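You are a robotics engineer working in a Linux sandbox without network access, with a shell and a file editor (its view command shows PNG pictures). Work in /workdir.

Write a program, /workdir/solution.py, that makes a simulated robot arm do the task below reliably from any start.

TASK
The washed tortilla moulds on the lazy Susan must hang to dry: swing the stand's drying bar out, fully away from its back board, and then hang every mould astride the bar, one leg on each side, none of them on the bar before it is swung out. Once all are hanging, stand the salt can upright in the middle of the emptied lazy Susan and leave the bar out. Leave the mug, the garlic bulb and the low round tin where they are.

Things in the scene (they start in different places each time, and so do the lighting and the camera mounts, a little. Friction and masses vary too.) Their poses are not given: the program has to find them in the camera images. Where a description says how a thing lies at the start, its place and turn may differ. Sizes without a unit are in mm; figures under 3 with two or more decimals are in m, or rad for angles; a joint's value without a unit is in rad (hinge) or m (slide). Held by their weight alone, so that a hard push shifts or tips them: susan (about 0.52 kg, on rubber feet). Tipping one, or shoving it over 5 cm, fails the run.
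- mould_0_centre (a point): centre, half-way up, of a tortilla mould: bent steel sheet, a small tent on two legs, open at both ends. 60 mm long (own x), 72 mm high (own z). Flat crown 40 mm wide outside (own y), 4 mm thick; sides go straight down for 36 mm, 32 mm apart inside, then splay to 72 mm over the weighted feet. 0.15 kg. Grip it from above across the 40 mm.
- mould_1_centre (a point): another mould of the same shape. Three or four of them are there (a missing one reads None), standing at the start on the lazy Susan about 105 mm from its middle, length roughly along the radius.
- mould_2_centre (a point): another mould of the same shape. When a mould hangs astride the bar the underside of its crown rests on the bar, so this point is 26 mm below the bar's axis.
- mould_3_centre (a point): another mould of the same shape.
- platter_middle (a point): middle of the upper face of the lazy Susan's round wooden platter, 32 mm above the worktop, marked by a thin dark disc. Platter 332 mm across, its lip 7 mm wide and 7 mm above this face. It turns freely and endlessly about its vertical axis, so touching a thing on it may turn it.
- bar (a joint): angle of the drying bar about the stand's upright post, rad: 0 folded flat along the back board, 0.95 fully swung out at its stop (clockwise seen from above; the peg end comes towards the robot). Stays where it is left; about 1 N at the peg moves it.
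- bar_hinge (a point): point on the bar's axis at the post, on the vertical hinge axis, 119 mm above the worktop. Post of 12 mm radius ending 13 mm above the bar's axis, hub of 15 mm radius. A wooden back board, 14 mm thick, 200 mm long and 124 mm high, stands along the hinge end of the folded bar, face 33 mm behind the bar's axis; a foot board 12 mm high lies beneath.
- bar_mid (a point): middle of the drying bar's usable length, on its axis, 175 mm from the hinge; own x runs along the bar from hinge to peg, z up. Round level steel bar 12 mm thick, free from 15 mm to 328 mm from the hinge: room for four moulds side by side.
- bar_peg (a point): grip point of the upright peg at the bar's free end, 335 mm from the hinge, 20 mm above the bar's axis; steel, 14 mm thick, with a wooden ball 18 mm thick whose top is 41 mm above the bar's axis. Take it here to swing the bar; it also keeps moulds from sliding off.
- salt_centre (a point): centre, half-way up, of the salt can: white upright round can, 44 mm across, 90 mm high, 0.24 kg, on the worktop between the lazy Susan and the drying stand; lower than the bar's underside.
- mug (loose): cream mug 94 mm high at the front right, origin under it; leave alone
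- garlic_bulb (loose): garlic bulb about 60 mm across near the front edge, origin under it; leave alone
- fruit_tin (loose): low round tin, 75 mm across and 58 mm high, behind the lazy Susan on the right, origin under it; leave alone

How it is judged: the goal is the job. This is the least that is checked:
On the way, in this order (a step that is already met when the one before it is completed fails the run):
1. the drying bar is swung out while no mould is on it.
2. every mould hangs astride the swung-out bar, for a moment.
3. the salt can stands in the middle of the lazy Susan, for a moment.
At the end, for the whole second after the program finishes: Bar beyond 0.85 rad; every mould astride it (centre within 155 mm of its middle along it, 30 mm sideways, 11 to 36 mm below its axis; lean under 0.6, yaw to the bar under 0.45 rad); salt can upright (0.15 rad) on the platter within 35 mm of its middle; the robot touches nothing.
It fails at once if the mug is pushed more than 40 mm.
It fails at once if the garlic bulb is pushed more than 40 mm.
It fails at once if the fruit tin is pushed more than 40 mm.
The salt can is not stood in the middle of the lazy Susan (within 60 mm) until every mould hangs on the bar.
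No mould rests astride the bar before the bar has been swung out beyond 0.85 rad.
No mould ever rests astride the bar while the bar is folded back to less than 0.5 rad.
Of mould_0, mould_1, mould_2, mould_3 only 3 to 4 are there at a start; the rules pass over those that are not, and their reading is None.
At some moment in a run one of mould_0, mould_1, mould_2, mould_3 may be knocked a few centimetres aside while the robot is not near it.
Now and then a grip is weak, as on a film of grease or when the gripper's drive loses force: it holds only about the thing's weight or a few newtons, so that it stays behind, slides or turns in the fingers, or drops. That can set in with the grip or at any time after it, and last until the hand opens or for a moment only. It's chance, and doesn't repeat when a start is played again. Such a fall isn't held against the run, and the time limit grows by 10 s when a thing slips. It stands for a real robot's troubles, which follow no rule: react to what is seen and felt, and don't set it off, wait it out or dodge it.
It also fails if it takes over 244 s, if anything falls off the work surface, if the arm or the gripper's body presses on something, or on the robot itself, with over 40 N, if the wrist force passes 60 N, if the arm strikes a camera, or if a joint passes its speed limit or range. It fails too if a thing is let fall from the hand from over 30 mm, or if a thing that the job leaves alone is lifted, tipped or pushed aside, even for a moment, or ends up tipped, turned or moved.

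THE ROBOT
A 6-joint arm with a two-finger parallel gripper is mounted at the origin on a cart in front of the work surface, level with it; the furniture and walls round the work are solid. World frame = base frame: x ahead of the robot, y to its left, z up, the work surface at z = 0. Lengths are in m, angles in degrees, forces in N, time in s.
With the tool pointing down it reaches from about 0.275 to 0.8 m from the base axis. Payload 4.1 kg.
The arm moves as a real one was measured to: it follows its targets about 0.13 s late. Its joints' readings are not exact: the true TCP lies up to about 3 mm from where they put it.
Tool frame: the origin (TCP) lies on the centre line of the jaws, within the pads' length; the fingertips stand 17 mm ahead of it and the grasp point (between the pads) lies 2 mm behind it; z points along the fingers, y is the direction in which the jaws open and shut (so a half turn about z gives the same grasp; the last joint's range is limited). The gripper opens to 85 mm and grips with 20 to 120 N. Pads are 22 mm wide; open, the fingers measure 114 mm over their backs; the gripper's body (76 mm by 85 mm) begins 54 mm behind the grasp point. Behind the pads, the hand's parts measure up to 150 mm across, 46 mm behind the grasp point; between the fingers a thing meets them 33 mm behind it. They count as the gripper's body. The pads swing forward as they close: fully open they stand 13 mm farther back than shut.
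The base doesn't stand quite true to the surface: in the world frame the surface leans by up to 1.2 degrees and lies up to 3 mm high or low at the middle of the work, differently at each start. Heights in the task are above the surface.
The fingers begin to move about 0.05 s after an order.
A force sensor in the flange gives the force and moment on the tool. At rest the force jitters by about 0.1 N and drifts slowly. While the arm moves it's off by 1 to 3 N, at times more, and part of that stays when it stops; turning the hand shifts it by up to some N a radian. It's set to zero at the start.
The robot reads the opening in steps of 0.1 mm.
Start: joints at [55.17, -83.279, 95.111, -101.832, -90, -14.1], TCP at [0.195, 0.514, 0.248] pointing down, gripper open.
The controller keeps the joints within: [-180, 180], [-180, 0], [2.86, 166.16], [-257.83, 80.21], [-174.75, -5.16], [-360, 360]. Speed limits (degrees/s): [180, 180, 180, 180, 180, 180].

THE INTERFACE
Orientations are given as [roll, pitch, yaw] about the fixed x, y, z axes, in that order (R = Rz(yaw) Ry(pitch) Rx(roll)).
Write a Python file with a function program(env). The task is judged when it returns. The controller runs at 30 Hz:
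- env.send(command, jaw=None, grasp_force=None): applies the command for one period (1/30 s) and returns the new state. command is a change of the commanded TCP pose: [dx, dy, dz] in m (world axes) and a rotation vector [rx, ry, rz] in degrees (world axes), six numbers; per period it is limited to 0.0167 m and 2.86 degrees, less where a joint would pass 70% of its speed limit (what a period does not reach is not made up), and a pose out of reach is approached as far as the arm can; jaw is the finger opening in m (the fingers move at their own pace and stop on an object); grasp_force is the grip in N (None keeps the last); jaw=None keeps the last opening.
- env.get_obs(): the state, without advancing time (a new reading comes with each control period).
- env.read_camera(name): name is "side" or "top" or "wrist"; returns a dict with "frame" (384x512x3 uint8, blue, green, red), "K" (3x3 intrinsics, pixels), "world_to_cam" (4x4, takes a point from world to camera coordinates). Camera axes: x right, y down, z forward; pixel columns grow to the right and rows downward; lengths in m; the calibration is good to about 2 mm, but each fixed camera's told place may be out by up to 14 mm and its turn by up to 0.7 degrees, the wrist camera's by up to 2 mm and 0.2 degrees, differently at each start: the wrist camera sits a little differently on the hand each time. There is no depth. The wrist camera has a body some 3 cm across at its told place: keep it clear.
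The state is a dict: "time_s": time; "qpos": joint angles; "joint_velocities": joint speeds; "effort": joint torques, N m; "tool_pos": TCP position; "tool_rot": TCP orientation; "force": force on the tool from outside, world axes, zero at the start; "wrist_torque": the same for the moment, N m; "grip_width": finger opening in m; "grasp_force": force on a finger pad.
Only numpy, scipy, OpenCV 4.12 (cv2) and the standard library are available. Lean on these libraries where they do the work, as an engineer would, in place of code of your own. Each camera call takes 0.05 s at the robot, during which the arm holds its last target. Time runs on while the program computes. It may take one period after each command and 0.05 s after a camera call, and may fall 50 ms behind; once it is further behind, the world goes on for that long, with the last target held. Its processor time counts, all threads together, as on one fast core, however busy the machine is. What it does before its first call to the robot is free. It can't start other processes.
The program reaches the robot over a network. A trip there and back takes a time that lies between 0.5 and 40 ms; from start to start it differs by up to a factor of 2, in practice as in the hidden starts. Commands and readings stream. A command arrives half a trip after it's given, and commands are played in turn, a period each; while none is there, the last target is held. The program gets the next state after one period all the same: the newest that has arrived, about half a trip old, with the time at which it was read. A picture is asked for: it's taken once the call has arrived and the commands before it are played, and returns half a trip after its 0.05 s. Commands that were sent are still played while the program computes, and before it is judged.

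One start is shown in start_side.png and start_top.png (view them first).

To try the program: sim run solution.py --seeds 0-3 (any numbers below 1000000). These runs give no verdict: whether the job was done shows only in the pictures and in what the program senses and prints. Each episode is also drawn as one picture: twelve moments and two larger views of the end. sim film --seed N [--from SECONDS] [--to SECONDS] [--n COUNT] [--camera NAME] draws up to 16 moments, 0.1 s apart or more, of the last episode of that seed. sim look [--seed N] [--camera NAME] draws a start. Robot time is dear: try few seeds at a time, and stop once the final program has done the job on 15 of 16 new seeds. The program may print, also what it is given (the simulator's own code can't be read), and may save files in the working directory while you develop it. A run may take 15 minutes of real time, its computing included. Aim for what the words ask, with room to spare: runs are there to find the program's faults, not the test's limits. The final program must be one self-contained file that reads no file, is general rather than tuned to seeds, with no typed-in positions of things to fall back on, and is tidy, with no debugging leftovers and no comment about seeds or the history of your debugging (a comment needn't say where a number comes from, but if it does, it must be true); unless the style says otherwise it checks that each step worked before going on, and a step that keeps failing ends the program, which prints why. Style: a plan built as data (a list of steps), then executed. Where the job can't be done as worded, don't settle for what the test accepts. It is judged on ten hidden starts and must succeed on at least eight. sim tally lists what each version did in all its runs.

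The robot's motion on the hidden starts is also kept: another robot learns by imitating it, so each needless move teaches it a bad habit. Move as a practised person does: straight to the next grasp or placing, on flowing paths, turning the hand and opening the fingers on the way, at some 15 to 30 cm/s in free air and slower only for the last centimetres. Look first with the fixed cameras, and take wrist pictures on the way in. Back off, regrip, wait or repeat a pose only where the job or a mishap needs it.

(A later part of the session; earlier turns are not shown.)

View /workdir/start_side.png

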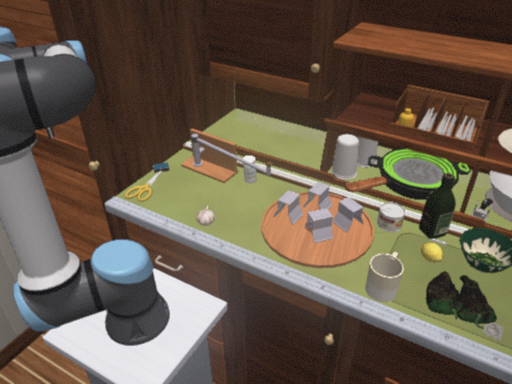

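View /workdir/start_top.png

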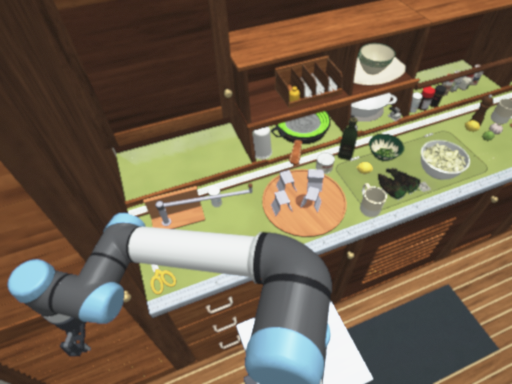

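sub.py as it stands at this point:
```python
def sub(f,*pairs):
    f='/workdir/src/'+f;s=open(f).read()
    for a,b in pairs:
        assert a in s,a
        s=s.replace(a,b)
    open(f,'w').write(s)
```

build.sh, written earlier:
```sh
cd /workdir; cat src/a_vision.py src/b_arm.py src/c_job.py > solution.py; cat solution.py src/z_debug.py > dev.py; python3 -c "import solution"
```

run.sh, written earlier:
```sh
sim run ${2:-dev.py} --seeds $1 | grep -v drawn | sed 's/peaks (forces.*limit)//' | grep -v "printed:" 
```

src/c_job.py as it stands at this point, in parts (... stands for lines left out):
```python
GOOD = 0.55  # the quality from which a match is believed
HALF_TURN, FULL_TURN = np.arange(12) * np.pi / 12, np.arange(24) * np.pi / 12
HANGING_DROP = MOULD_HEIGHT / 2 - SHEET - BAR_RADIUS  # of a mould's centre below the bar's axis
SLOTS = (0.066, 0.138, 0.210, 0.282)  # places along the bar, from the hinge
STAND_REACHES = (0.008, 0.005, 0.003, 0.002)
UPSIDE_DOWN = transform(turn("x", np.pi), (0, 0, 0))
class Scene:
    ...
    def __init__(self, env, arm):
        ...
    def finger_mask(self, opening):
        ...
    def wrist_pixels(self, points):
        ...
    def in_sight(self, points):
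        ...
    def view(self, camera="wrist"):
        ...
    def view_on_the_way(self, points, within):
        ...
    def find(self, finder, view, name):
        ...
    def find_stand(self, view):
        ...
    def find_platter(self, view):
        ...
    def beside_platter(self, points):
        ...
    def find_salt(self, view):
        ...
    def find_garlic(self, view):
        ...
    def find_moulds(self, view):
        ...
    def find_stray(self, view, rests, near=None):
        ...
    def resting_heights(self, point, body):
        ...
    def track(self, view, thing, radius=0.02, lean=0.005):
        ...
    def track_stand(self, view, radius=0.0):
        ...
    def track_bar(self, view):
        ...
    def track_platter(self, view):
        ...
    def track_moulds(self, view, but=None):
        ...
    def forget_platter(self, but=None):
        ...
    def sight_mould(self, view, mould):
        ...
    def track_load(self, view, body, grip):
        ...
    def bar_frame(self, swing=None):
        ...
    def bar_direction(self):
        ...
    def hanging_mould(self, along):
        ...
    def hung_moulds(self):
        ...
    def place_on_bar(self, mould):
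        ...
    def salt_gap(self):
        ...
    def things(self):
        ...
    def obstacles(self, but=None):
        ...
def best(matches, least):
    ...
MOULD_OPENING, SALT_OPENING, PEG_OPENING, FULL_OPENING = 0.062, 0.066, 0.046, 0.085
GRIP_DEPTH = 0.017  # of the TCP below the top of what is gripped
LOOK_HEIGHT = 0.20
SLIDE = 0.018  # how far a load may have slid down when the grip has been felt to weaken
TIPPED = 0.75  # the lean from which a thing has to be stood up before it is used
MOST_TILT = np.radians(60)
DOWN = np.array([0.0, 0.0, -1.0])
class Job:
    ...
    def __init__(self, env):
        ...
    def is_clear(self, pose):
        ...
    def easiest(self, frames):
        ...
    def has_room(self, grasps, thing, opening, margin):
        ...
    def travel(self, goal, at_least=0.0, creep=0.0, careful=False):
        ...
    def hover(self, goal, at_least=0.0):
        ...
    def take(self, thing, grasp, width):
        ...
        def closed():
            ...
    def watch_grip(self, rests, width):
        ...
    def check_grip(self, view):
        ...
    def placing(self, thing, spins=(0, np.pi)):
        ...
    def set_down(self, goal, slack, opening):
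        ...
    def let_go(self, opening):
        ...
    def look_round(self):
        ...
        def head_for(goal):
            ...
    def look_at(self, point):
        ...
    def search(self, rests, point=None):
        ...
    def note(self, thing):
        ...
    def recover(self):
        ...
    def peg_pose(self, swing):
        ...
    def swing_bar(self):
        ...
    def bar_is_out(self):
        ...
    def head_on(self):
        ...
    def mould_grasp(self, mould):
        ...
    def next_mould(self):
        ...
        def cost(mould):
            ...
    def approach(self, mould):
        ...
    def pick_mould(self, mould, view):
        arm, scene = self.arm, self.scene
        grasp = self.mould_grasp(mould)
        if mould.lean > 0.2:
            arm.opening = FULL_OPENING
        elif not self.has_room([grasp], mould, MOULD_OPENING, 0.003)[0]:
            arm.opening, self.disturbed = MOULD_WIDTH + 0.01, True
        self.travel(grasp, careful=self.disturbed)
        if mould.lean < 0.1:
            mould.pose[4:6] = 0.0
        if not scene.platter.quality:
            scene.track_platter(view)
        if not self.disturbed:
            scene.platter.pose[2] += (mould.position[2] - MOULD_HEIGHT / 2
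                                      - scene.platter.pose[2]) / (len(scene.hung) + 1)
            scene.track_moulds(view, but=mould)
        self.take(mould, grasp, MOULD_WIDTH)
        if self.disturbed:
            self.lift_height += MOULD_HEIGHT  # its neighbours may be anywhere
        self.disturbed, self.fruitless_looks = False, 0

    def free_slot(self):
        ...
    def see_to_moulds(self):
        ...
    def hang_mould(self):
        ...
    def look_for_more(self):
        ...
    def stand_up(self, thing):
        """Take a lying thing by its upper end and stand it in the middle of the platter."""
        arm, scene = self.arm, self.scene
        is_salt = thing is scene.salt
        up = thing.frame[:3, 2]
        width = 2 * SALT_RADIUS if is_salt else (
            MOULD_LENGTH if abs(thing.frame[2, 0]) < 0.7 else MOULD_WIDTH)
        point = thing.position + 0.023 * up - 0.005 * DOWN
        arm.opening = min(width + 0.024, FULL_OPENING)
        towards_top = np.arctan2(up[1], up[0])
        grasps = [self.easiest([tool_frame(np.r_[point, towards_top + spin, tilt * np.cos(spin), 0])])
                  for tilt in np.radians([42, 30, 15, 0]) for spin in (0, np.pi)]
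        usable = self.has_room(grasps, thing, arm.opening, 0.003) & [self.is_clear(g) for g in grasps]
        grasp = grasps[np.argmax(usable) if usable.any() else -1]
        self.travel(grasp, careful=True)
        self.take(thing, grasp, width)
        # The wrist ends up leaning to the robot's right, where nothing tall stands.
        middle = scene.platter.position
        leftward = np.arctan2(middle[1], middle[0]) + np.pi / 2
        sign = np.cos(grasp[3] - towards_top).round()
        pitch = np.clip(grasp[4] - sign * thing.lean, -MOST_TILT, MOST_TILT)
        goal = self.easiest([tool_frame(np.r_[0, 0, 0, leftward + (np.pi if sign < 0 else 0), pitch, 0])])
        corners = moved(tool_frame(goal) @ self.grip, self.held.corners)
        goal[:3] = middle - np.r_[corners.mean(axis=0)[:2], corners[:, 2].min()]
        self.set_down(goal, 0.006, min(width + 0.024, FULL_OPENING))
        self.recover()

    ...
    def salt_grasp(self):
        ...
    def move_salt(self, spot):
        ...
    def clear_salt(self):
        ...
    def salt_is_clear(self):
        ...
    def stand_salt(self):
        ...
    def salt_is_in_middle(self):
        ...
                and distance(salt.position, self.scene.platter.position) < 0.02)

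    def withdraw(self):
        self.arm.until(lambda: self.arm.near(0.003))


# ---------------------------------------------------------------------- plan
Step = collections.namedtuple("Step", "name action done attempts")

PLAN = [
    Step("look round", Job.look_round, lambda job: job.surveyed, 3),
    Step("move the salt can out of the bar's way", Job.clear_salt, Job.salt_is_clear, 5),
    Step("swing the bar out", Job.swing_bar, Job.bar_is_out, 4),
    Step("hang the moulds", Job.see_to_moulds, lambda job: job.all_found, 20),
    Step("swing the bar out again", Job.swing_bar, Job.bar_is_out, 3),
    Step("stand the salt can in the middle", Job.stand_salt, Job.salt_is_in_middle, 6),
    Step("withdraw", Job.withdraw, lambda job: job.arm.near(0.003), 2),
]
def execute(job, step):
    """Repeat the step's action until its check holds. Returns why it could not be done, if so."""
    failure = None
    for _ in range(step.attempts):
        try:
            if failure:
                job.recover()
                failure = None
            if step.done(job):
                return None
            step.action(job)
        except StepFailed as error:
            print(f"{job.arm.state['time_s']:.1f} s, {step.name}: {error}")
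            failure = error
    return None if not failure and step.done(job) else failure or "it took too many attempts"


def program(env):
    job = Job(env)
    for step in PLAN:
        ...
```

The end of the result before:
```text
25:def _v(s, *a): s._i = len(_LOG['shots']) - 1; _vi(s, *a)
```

```bash
cd /workdir; python3 - <<'E'
from sub import sub
sub('c_job.py',
('''        grasp = self.mould_grasp(mould)
        if mould.lean > 0.2:
''','''        grasp = self.mould_grasp(mould)
        if safe_heights([grasp], hand_parts(MOULD_WIDTH), scene.stand.tops(), -0.003)[0] > grasp[2]:
            raise StepFailed("the drying stand leaves no room for the hand at a mould")
        if mould.lean > 0.2:
'''),
('''        """Take a lying thing by its upper end and stand it in the middle of the platter."""
''','''        """Take a lying thing by its upper end and stand it in the middle of the platter; or
        lay it there for now, if there is only room for a grasp that cannot turn it far enough."""
'''),
('''                  for tilt in np.radians([42, 30, 15, 0]) for spin in (0, np.pi)]
        usable = self.has_room(grasps, thing, arm.opening, 0.003) & [self.is_clear(g) for g in grasps]
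        grasp = grasps[np.argmax(usable) if usable.any() else -1]
''','''                  for tilt in np.radians([42, 30, 15, 0, -20, -40]) for spin in (0, np.pi)]
        usable = [grasp for margin in (0.003, -0.003) for grasp in grasps
                  if self.is_clear(grasp) and self.has_room([grasp], thing, arm.opening, margin)[0]]
        if not usable:
            raise StepFailed("there is no room for the hand at what has fallen")
        grasp = usable[0]
'''),
('''        pitch = np.clip(grasp[4] - sign * thing.lean, -MOST_TILT, MOST_TILT)
''','''        pitch = grasp[4] - sign * thing.lean
        pitch = np.clip(pitch, -MOST_TILT, MOST_TILT) if abs(pitch) < MOST_TILT + 0.6 else grasp[4]
'''),
('''    failure = None
    for _ in range(step.attempts):
        try:
            if failure:
                job.recover()
                failure = None
            if step.done(job):
                return None
            step.action(job)
        except StepFailed as error:
            print(f"{job.arm.state['time_s']:.1f} s, {step.name}: {error}")
            failure = error
    return None if not failure and step.done(job) else failure or "it took too many attempts"
''','''    failures = []
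    for _ in range(step.attempts):
        try:
            if failures:
                job.recover()
            if step.done(job):
                return None
            step.action(job)
            failures.clear()
        except StepFailed as error:
            print(f"{job.arm.state['time_s']:.1f} s, {step.name}: {error}")
            failures.append(error)
            if len(failures) == MOST_FAILURES_IN_A_ROW:
                break
    if failures:
        return failures[-1]
    return None if step.done(job) else "it took too many attempts"
'''),
('''Step = collections.namedtuple("Step", "name action done attempts")
''','''Step = collections.namedtuple("Step", "name action done attempts")
MOST_FAILURES_IN_A_ROW = 5
'''))
E
sh build.sh; (cat dev.py; echo "MAXDROPS=1; SALTDROP=False; WHERE=(0.3,0.97)"; cat drop_tail.py) > drop.py; sh run.sh 22-27 drop.py
```

```text
seed 22: ran (37.65 s, 0.2 s of it while the program computed)
  : {'wrist_N': 23.36, 'joint_speed': 0.47}
    12.5 s, hang the moulds: the load slipped from the fingers
    Done: 3 moulds hang on the bar and the salt can stands in the middle.
    LOG /workdir/logs/r21834289.pkl
seed 23: ran (145.95 s, 0.62 s of it while the program computed)
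  : {'wrist_N': 23.85, 'joint_speed': 0.45}
    12.0 s, hang the moulds: the load slipped from the fingers
    48.5 s, hang the moulds: the mould is not where it was seen
    72.3 s, hang the moulds: the mould is not where it was seen
    88.3 s, hang the moulds: the drying stand leaves no room for the hand at a mould
    100.6 s, hang the moulds: the drying stand leaves no room for the hand at a mould
    112.7 s, hang the moulds: the drying stand leaves no room for the hand at a mould
    118.3 s, hang the moulds: the drying stand leaves no room for the hand at a mould
    143.9 s, hang the moulds: the drying stand leaves no room for the hand at a mould
    Stopped: could not hang the moulds, because the drying stand leaves no room for the hand at a mould.
    LOG /workdir/logs/r22092945.pkl
seed 24: ran (41.48 s, 0.3 s of it while the program computed)
  : {'wrist_N': 14.88, 'joint_speed': 0.44}
    11.9 s, hang the moulds: the load slipped from the fingers
    Done: 3 moulds hang on the bar and the salt can stands in the middle.
    LOG /workdir/logs/r21846891.pkl
seed 25: ran (55.08 s, 0.31 s of it while the program computed)
  : {'wrist_N': 14.92, 'joint_speed': 0.56}
    11.2 s, hang the moulds: the load slipped from the fingers
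    Done: 3 moulds hang on the bar and the salt can stands in the middle.
    LOG /workdir/logs/r21864381.pkl
seed 26: stopped at 39.19 s: the arm or the gripper's body pressed on something with over 40 N (arm wrist2 on hanging_locker_c0) (39.19 s, 0.13 s of it while the program computed)
  : {'wrist_N': 19.51, 'joint_speed': 0.43}
    11.8 s, hang the moulds: the load slipped from the fingers
seed 27: ran (61.95 s, 0.2 s of it while the program computed)
  : {'wrist_N': 16.16, 'joint_speed': 0.59}
    11.2 s, hang the moulds: the load slipped from the fingers
    Done: 4 moulds hang on the bar and the salt can stands in the middle.
    LOG /workdir/logs/r21979354.pkl
6 run
```

```bash
cd /workdir; for f in r22092945 r21864381 r21979354; do echo == $f; python3 show.py logs/$f.pkl | grep -v "track_stand\|^.* track " | cut -c1-200 | sed -n '/FORCED/,$p' | head -42; done; ls -t pics | head; python3 show.py logs/r22092945.pkl 'range(8,24)'
```

View /tmp/a.png

```bash
cd /workdir; sim film --seed 26 --from 11 --to 39.2 --n 16
```

```text
== r22092945
11.72 FORCED DROP 0.67 [0.5664 0.1514 0.2042]
11.94 track_load #7 [0.     0.0011 0.0185] (np.float64(0.019), np.float64(0.97))
11.94 check_grip #7 0.002 
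12.04 !! feel StepFailed('the load slipped from the fingers')
12.04 !! set_down StepFailed('the load slipped from the fingers')
12.04 !! hang_mould StepFailed('the load slipped from the fingers')
12.04 >> recover
12.04 >> search
13.16 find_stray #8 mould0[ 0.5604  0.2303  0.0419  0.6157 -0.1717 -0.1052  0.    ] q0.87 
13.16 search #8 mould0[ 0.5604  0.2303  0.0419  0.6157 -0.1717 -0.1052  0.    ] q0.87 
13.16 note mould0[ 0.5604  0.2303  0.0419  0.6157 -0.1717 -0.1052  0.    ] q0.87 lean 0.20 [ 0.1079  0.0239 -0.079 ]
13.16 recover #8 None 
14.74 sight_mould #9 mould0[ 0.4081 -0.168   0.0728  1.0429 -0.0137 -0.0002  0.    ] q0.81 
15.22 sight_mould #10 mould0[ 0.4073 -0.1687  0.0716  1.0502 -0.0201  0.004   0.    ] q0.84 
17.26 take #10 None (array([-0.   ,  0.   ,  0.019]), 0.039664, 27.46985080651939)
17.26 >> hang_mould
19.51 track_load #11 [0.0003 0.0009 0.0181] (np.float64(0.012), np.float64(0.91))
19.51 check_grip #11 0.002 
20.74 feel #11 True (array([0.5798, 0.2752, 0.1222]), array([ 2.6237,  1.5673, 25.9787]))
20.91 set_down #11 [0.5801 0.2754 0.1032] 
21.07 note mould0[ 0.5766  0.2728  0.0942 -2.4907  0.      0.      0.    ] q0.00 lean 0.00 [ 0.069   0.0007 -0.0259]
21.07 hang_mould #12 None (array([0.069]), '[mould0[ 0.5149 -0.2617  0.0736  2.4839  0.0009 -0.0015  0.    ] q0.67, mould0[ 0.5604  0.2303  0.0419  0.6157 -0.1717 -0.1052  0.    ] q0.87]')
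23.32 sight_mould #13 mould0[ 0.5137 -0.2605  0.0723  2.4889 -0.0098 -0.0011  0.    ] q0.98 
23.63 sight_mould #14 mould0[ 0.5135 -0.2598  0.0717  2.492  -0.0102 -0.0028  0.    ] q0.96 
23.80 find_moulds #14 [] 
24.77 take #14 None (array([0.   , 0.   , 0.019]), 0.039664, 29.150216728448868)
24.77 >> hang_mould
26.85 track_load #15 [0.0002 0.0009 0.0167] (np.float64(-0.003), np.float64(0.91))
26.85 check_grip #15 0.002 
27.98 feel #15 True (array([0.5209, 0.231 , 0.1247]), array([-0.5262, -3.1243,  4.7436]))
28.15 set_down #15 [0.521  0.2311 0.1057] 
28.27 note mould0[ 0.5132  0.2305  0.0952 -2.492   0.      0.      0.    ] q0.00 lean 0.00 [ 0.1447 -0.0042 -0.0258]
28.27 hang_mould #16 None (array([0.069 , 0.1447]), '[mould0[ 0.5604  0.2303  0.0419  0.6157 -0.1717 -0.1052  0.    ] q0.87]')
28.38 find_moulds #17 [] 
34.78 find_stray #17 mould0[ 0.5455  0.2211  0.0541  2.3432 -0.2441  0.0168  0.    ] q0.59 
34.78 sight_mould #17 mould0[ 0.5455  0.2211  0.0541  2.3432 -0.2441  0.0168  0.    ] q0.59 
34.90 find_moulds #18 [] 
41.00 find_stray #18 mould3[ 0.5835  0.2609  0.0309  0.7048 -0.0204  0.0326  0.    ] q0.62 
41.00 sight_mould #18 mould3[ 0.5835  0.2609  0.0309  0.7048 -0.0204  0.0326  0.    ] q0.62 
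41.12 find_moulds #19 [] 
42.55 find_stray #19 mould0[ 0.5581  0.2268  0.0387  0.6003 -0.001  -0.019   0.    ] q0.69 
42.55 sight_mould #19 mould0[ 0.5581  0.2268  0.0387  0.6003 -0.001  -0.019   0.    ] q0.69 
== r21864381
10.85 FORCED DROP 0.37 [0.5123 0.0352 0.2007]
11.15 !! hang_mould StepFailed('the load slipped from the fingers')
11.15 >> recover
11.15 >> search
14.76 find_stray #8 mould3[ 0.6146  0.0711  0.0303  1.1103 -0.0384  0.0529  0.    ] q0.77 
14.76 search #8 mould3[ 0.6146  0.0711  0.0303  1.1103 -0.0384  0.0529  0.    ] q0.77 
14.76 note mould3[ 0.6146  0.0711  0.0303  1.1103 -0.0384  0.0529  0.    ] q0.77 lean 1.82 [ 0.1621  0.1777 -0.0865]
14.76 recover #8 None 
15.90 sight_mould #9 mould0[ 0.3847 -0.1898  0.0699  1.9418 -0.0062  0.0105  0.    ] q0.82 
16.38 sight_mould #10 mould0[ 0.3853 -0.1891  0.0704  1.9408 -0.0092  0.0135  0.    ] q0.83 
18.38 take #10 None (array([0.   , 0.   , 0.019]), 0.039664, 26.223071739077568)
18.38 >> hang_mould
20.78 track_load #11 [-0.0001 -0.001   0.0189] (np.float64(0.0), np.float64(0.69))
20.78 check_grip #11 0.002 
22.28 feel #11 True (array([0.5903, 0.2716, 0.1093]), array([-2.3461,  0.105 ,  8.2349]))
22.45 set_down #11 [0.5902 0.2715 0.0903] 
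22.60 note mould0[ 0.5902  0.2715  0.0883 -2.52    0.      0.      0.    ] q0.00 lean 0.00 [ 0.066   0.     -0.0263]
22.60 hang_mould #12 None (array([0.066]), '[mould0[ 0.5217 -0.2246  0.0692  2.1558  0.      0.      0.    ] q0.00, mould3[ 0.6146  0.0711  0.0303  1.1103 -0.0384  0.0529  0.    ] q0.77]')
24.88 sight_mould #13 mould0[ 0.5276 -0.2277  0.0681  2.1776 -0.0103  0.0118  0.    ] q0.95 
25.13 sight_mould #14 mould0[ 0.5276 -0.227   0.0686  2.1746 -0.0138  0.014   0.    ] q0.90 
25.13 find_moulds #14 [] 
26.20 take #14 None (array([0.   , 0.   , 0.019]), 0.039812, 24.895711317658424)
26.20 >> hang_mould
28.15 track_load #15 [ 0.0003 -0.0011  0.0176] (np.float64(-0.0), np.float64(0.86))
28.15 check_grip #15 0.002 
29.58 feel #15 True (array([0.5314, 0.2297, 0.1101]), array([-2.6072, -0.2823,  7.9806]))
29.75 set_down #15 [0.5316 0.2299 0.0911] 
29.87 note mould0[ 0.5298  0.2287  0.088  -2.5204  0.      0.      0.    ] q0.00 lean 0.00 [ 0.1402 -0.0001 -0.027 ]
29.87 hang_mould #16 None (array([0.066 , 0.1402]), '[mould3[ 0.6146  0.0711  0.0303  1.1103 -0.0384  0.0529  0.    ] q0.77]')
30.85 sight_mould #17 mould3[ 0.6151  0.0723  0.0309  1.1242 -0.0374  0.0514  0.    ] q0.74 
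31.19 sight_mould #18 mould3[ 0.6154  0.0705  0.0298  1.123  -0.0349  0.0492  0.    ] q0.79 
31.19 >> stand_up
34.26 take #18 None (array([-0.0217,  0.    ,  0.0051]), 0.059496, 20.990899801254272)
38.02 feel #18 True (array([ 0.4841, -0.1671,  0.1011]), array([-1.2445, -1.1027,  7.3982]))
38.19 set_down #18 [ 0.4819 -0.1731  0.0797] 
38.19 >> recover
38.19 >> search
40.30 find_stray #19 mould0[ 0.4716 -0.1864  0.0696  2.3355 -0.0068  0.0223  0.    ] q0.97 
40.30 search #19 mould0[ 0.4716 -0.1864  0.0696  2.3355 -0.0068  0.0223  0.    ] q0.97 
40.30 note mould0[ 0.4716 -0.1864  0.0696  2.3355 -0.0068  0.0223  0.    ] q0.97 lean 0.02 [ 0.429   0.3035 -0.0486]
40.30 recover #19 None 
40.30 stand_up #19 None 
== r21979354
10.95 FORCED DROP 0.41 [0.4938 0.058  0.2085]
11.25 !! hang_mould StepFailed('the load slipped from the fingers')
11.25 >> recover
11.25 >> search
14.97 find_stray #7 mould3[ 0.6309  0.0419  0.0297  0.7863  0.0126 -0.0407  0.    ] q0.90 
14.97 search #7 mould3[ 0.6309  0.0419  0.0297  0.7863  0.0126 -0.0407  0.    ] q0.90 
14.97 note mould3[ 0.6309  0.0419  0.0297  0.7863  0.0126 -0.0407  0.    ] q0.90 lean 1.77 [ 0.1336  0.2056 -0.0941]
14.97 recover #7 None 
16.08 sight_mould #8 mould0[ 0.5633 -0.1305  0.0682  1.8464  0.0014 -0.0137  0.    ] q0.90 
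16.52 sight_mould #9 mould0[ 0.563  -0.1299  0.0685  1.8486  0.0006 -0.0144  0.    ] q0.92 
18.52 take #9 None (array([0.   , 0.   , 0.019]), 0.039664, 27.35332801938057)
18.52 >> hang_mould
20.43 track_load #10 [0.0008 0.0023 0.0177] (np.float64(0.006), np.float64(0.97))
20.43 check_grip #10 0.002 
22.03 feel #10 True (array([0.5809, 0.252 , 0.1179]), array([-3.1474, -1.9805,  5.5882]))
22.20 set_down #10 [0.5815 0.2524 0.0989] 
22.32 note mould0[ 0.5815  0.2524  0.0995 -2.5952  0.      0.      0.    ] q0.00 lean 0.00 [ 0.066  -0.     -0.0253]
22.32 hang_mould #11 None (array([0.066]), '[mould0[ 0.3791 -0.2096  0.068   0.1519 -0.0032 -0.0015  0.    ] q0.86, mould0[ 0.4683 -0.2124  0.0682  0.379   0.      0.      0.    ] q0.00, mould3[ 0.630
24.80 sight_mould #12 mould0[ 0.4772 -0.2096  0.0669  0.3688  0.0024  0.0021  0.    ] q0.90 
25.01 sight_mould #13 mould0[ 0.477  -0.2096  0.0667  0.3709  0.0008  0.001   0.    ] q0.85 
25.04 find_moulds #13 [] 
25.98 take #13 None (array([-0.   ,  0.   ,  0.019]), 0.039664, 28.473003711551428)
25.98 >> hang_mould
27.95 track_load #14 [0.     0.0015 0.0183] (np.float64(-0.017), np.float64(0.68))
27.95 check_grip #14 0.002 
29.68 feel #14 True (array([0.5195, 0.2144, 0.1164]), array([-3.7789, -1.7473,  8.9681]))
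29.85 set_down #14 [0.5195 0.2144 0.0974] 
29.97 note mould0[ 0.528   0.217   0.1007 -2.5947  0.      0.      0.    ] q0.00 lean 0.00 [ 0.1294  0.0021 -0.0245]
29.97 hang_mould #15 None (array([0.066 , 0.1294]), '[mould0[ 0.3783 -0.2115  0.0676  0.172   0.0034 -0.0013  0.    ] q0.83, mould3[ 0.6309  0.0419  0.0297  0.7863  0.0126 -0.0407  0.    ] q0.90]')
32.25 sight_mould #16 mould0[ 0.3767 -0.2111  0.0668  0.1679  0.0059  0.0005  0.    ] q0.83 
32.50 sight_mould #17 mould0[ 0.3761 -0.2114  0.0659  0.1732  0.0068  0.0023  0.    ] q0.89 
32.50 find_moulds #17 [] 
33.47 take #17 None (array([0.   , 0.   , 0.019]), 0.039664, 29.224116280674934)
33.47 >> hang_mould
35.24 track_load #18 [-0.0001  0.0014  0.0185] (np.float64(-0.017), np.float64(0.89))
35.24 check_grip #18 0.002 
36.91 feel #18 True (array([0.4578, 0.1773, 0.1159]), array([-3.673 , -1.4449,  6.5548]))
37.08 set_down #18 [0.4577 0.1773 0.0969] 
37.18 note mould0[ 0.4662  0.1799  0.1007 -2.5949  0.      0.      0.    ] q0.00 lean 0.00 [ 0.2014  0.0021 -0.0236]
37.18 hang_mould #19 None (array([0.066 , 0.1294, 0.2014]), '[mould3[ 0.6309  0.0419  0.0297  0.7863  0.0126 -0.0407  0.    ] q0.90]')
38.27 sight_mould #20 mould3[ 0.6304  0.0418  0.03    0.7858  0.0118 -0.0401  0.    ] q0.90 
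38.62 sight_mould #21 mould3[ 0.6299  0.042   0.0304  0.7812  0.0118 -0.038   0.    ] q0.89 
film_72_27.png
film_72_26.png
film_72_25.png
film_72_24.png
film_72_23.png
film_72_22.png
part_5_21.png
part_4_18.png
film_66_21.png
film_66_20.png
```

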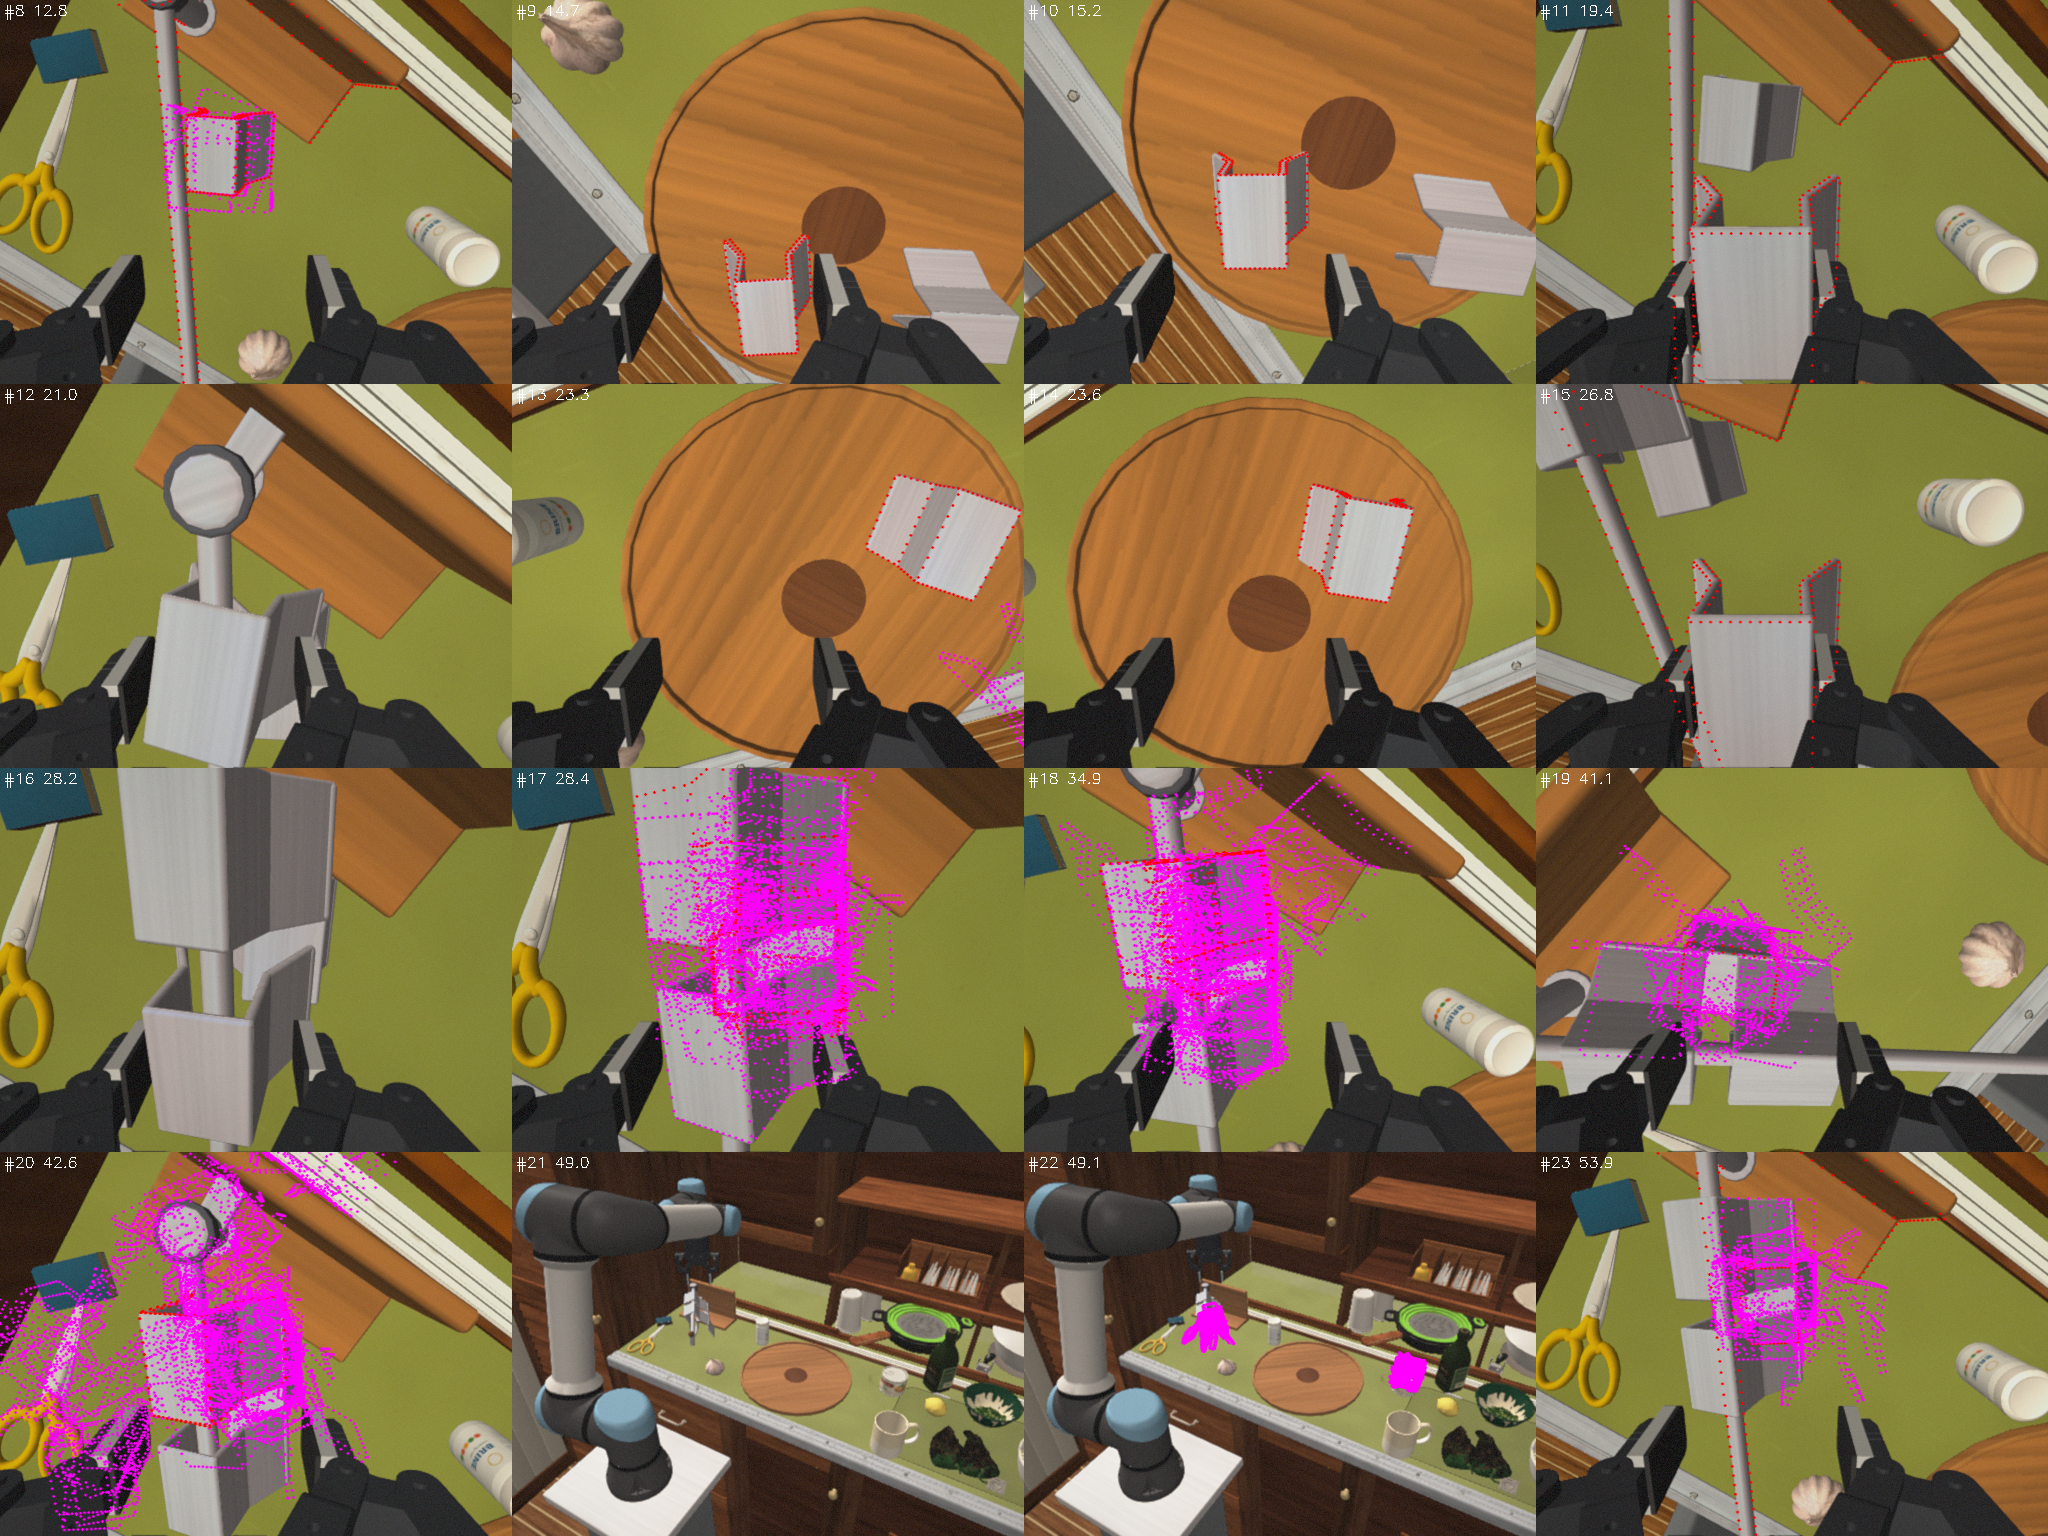

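```text
picture: /workdir/pics/part_6_26.png
```

View /workdir/pics/part_6_26.png

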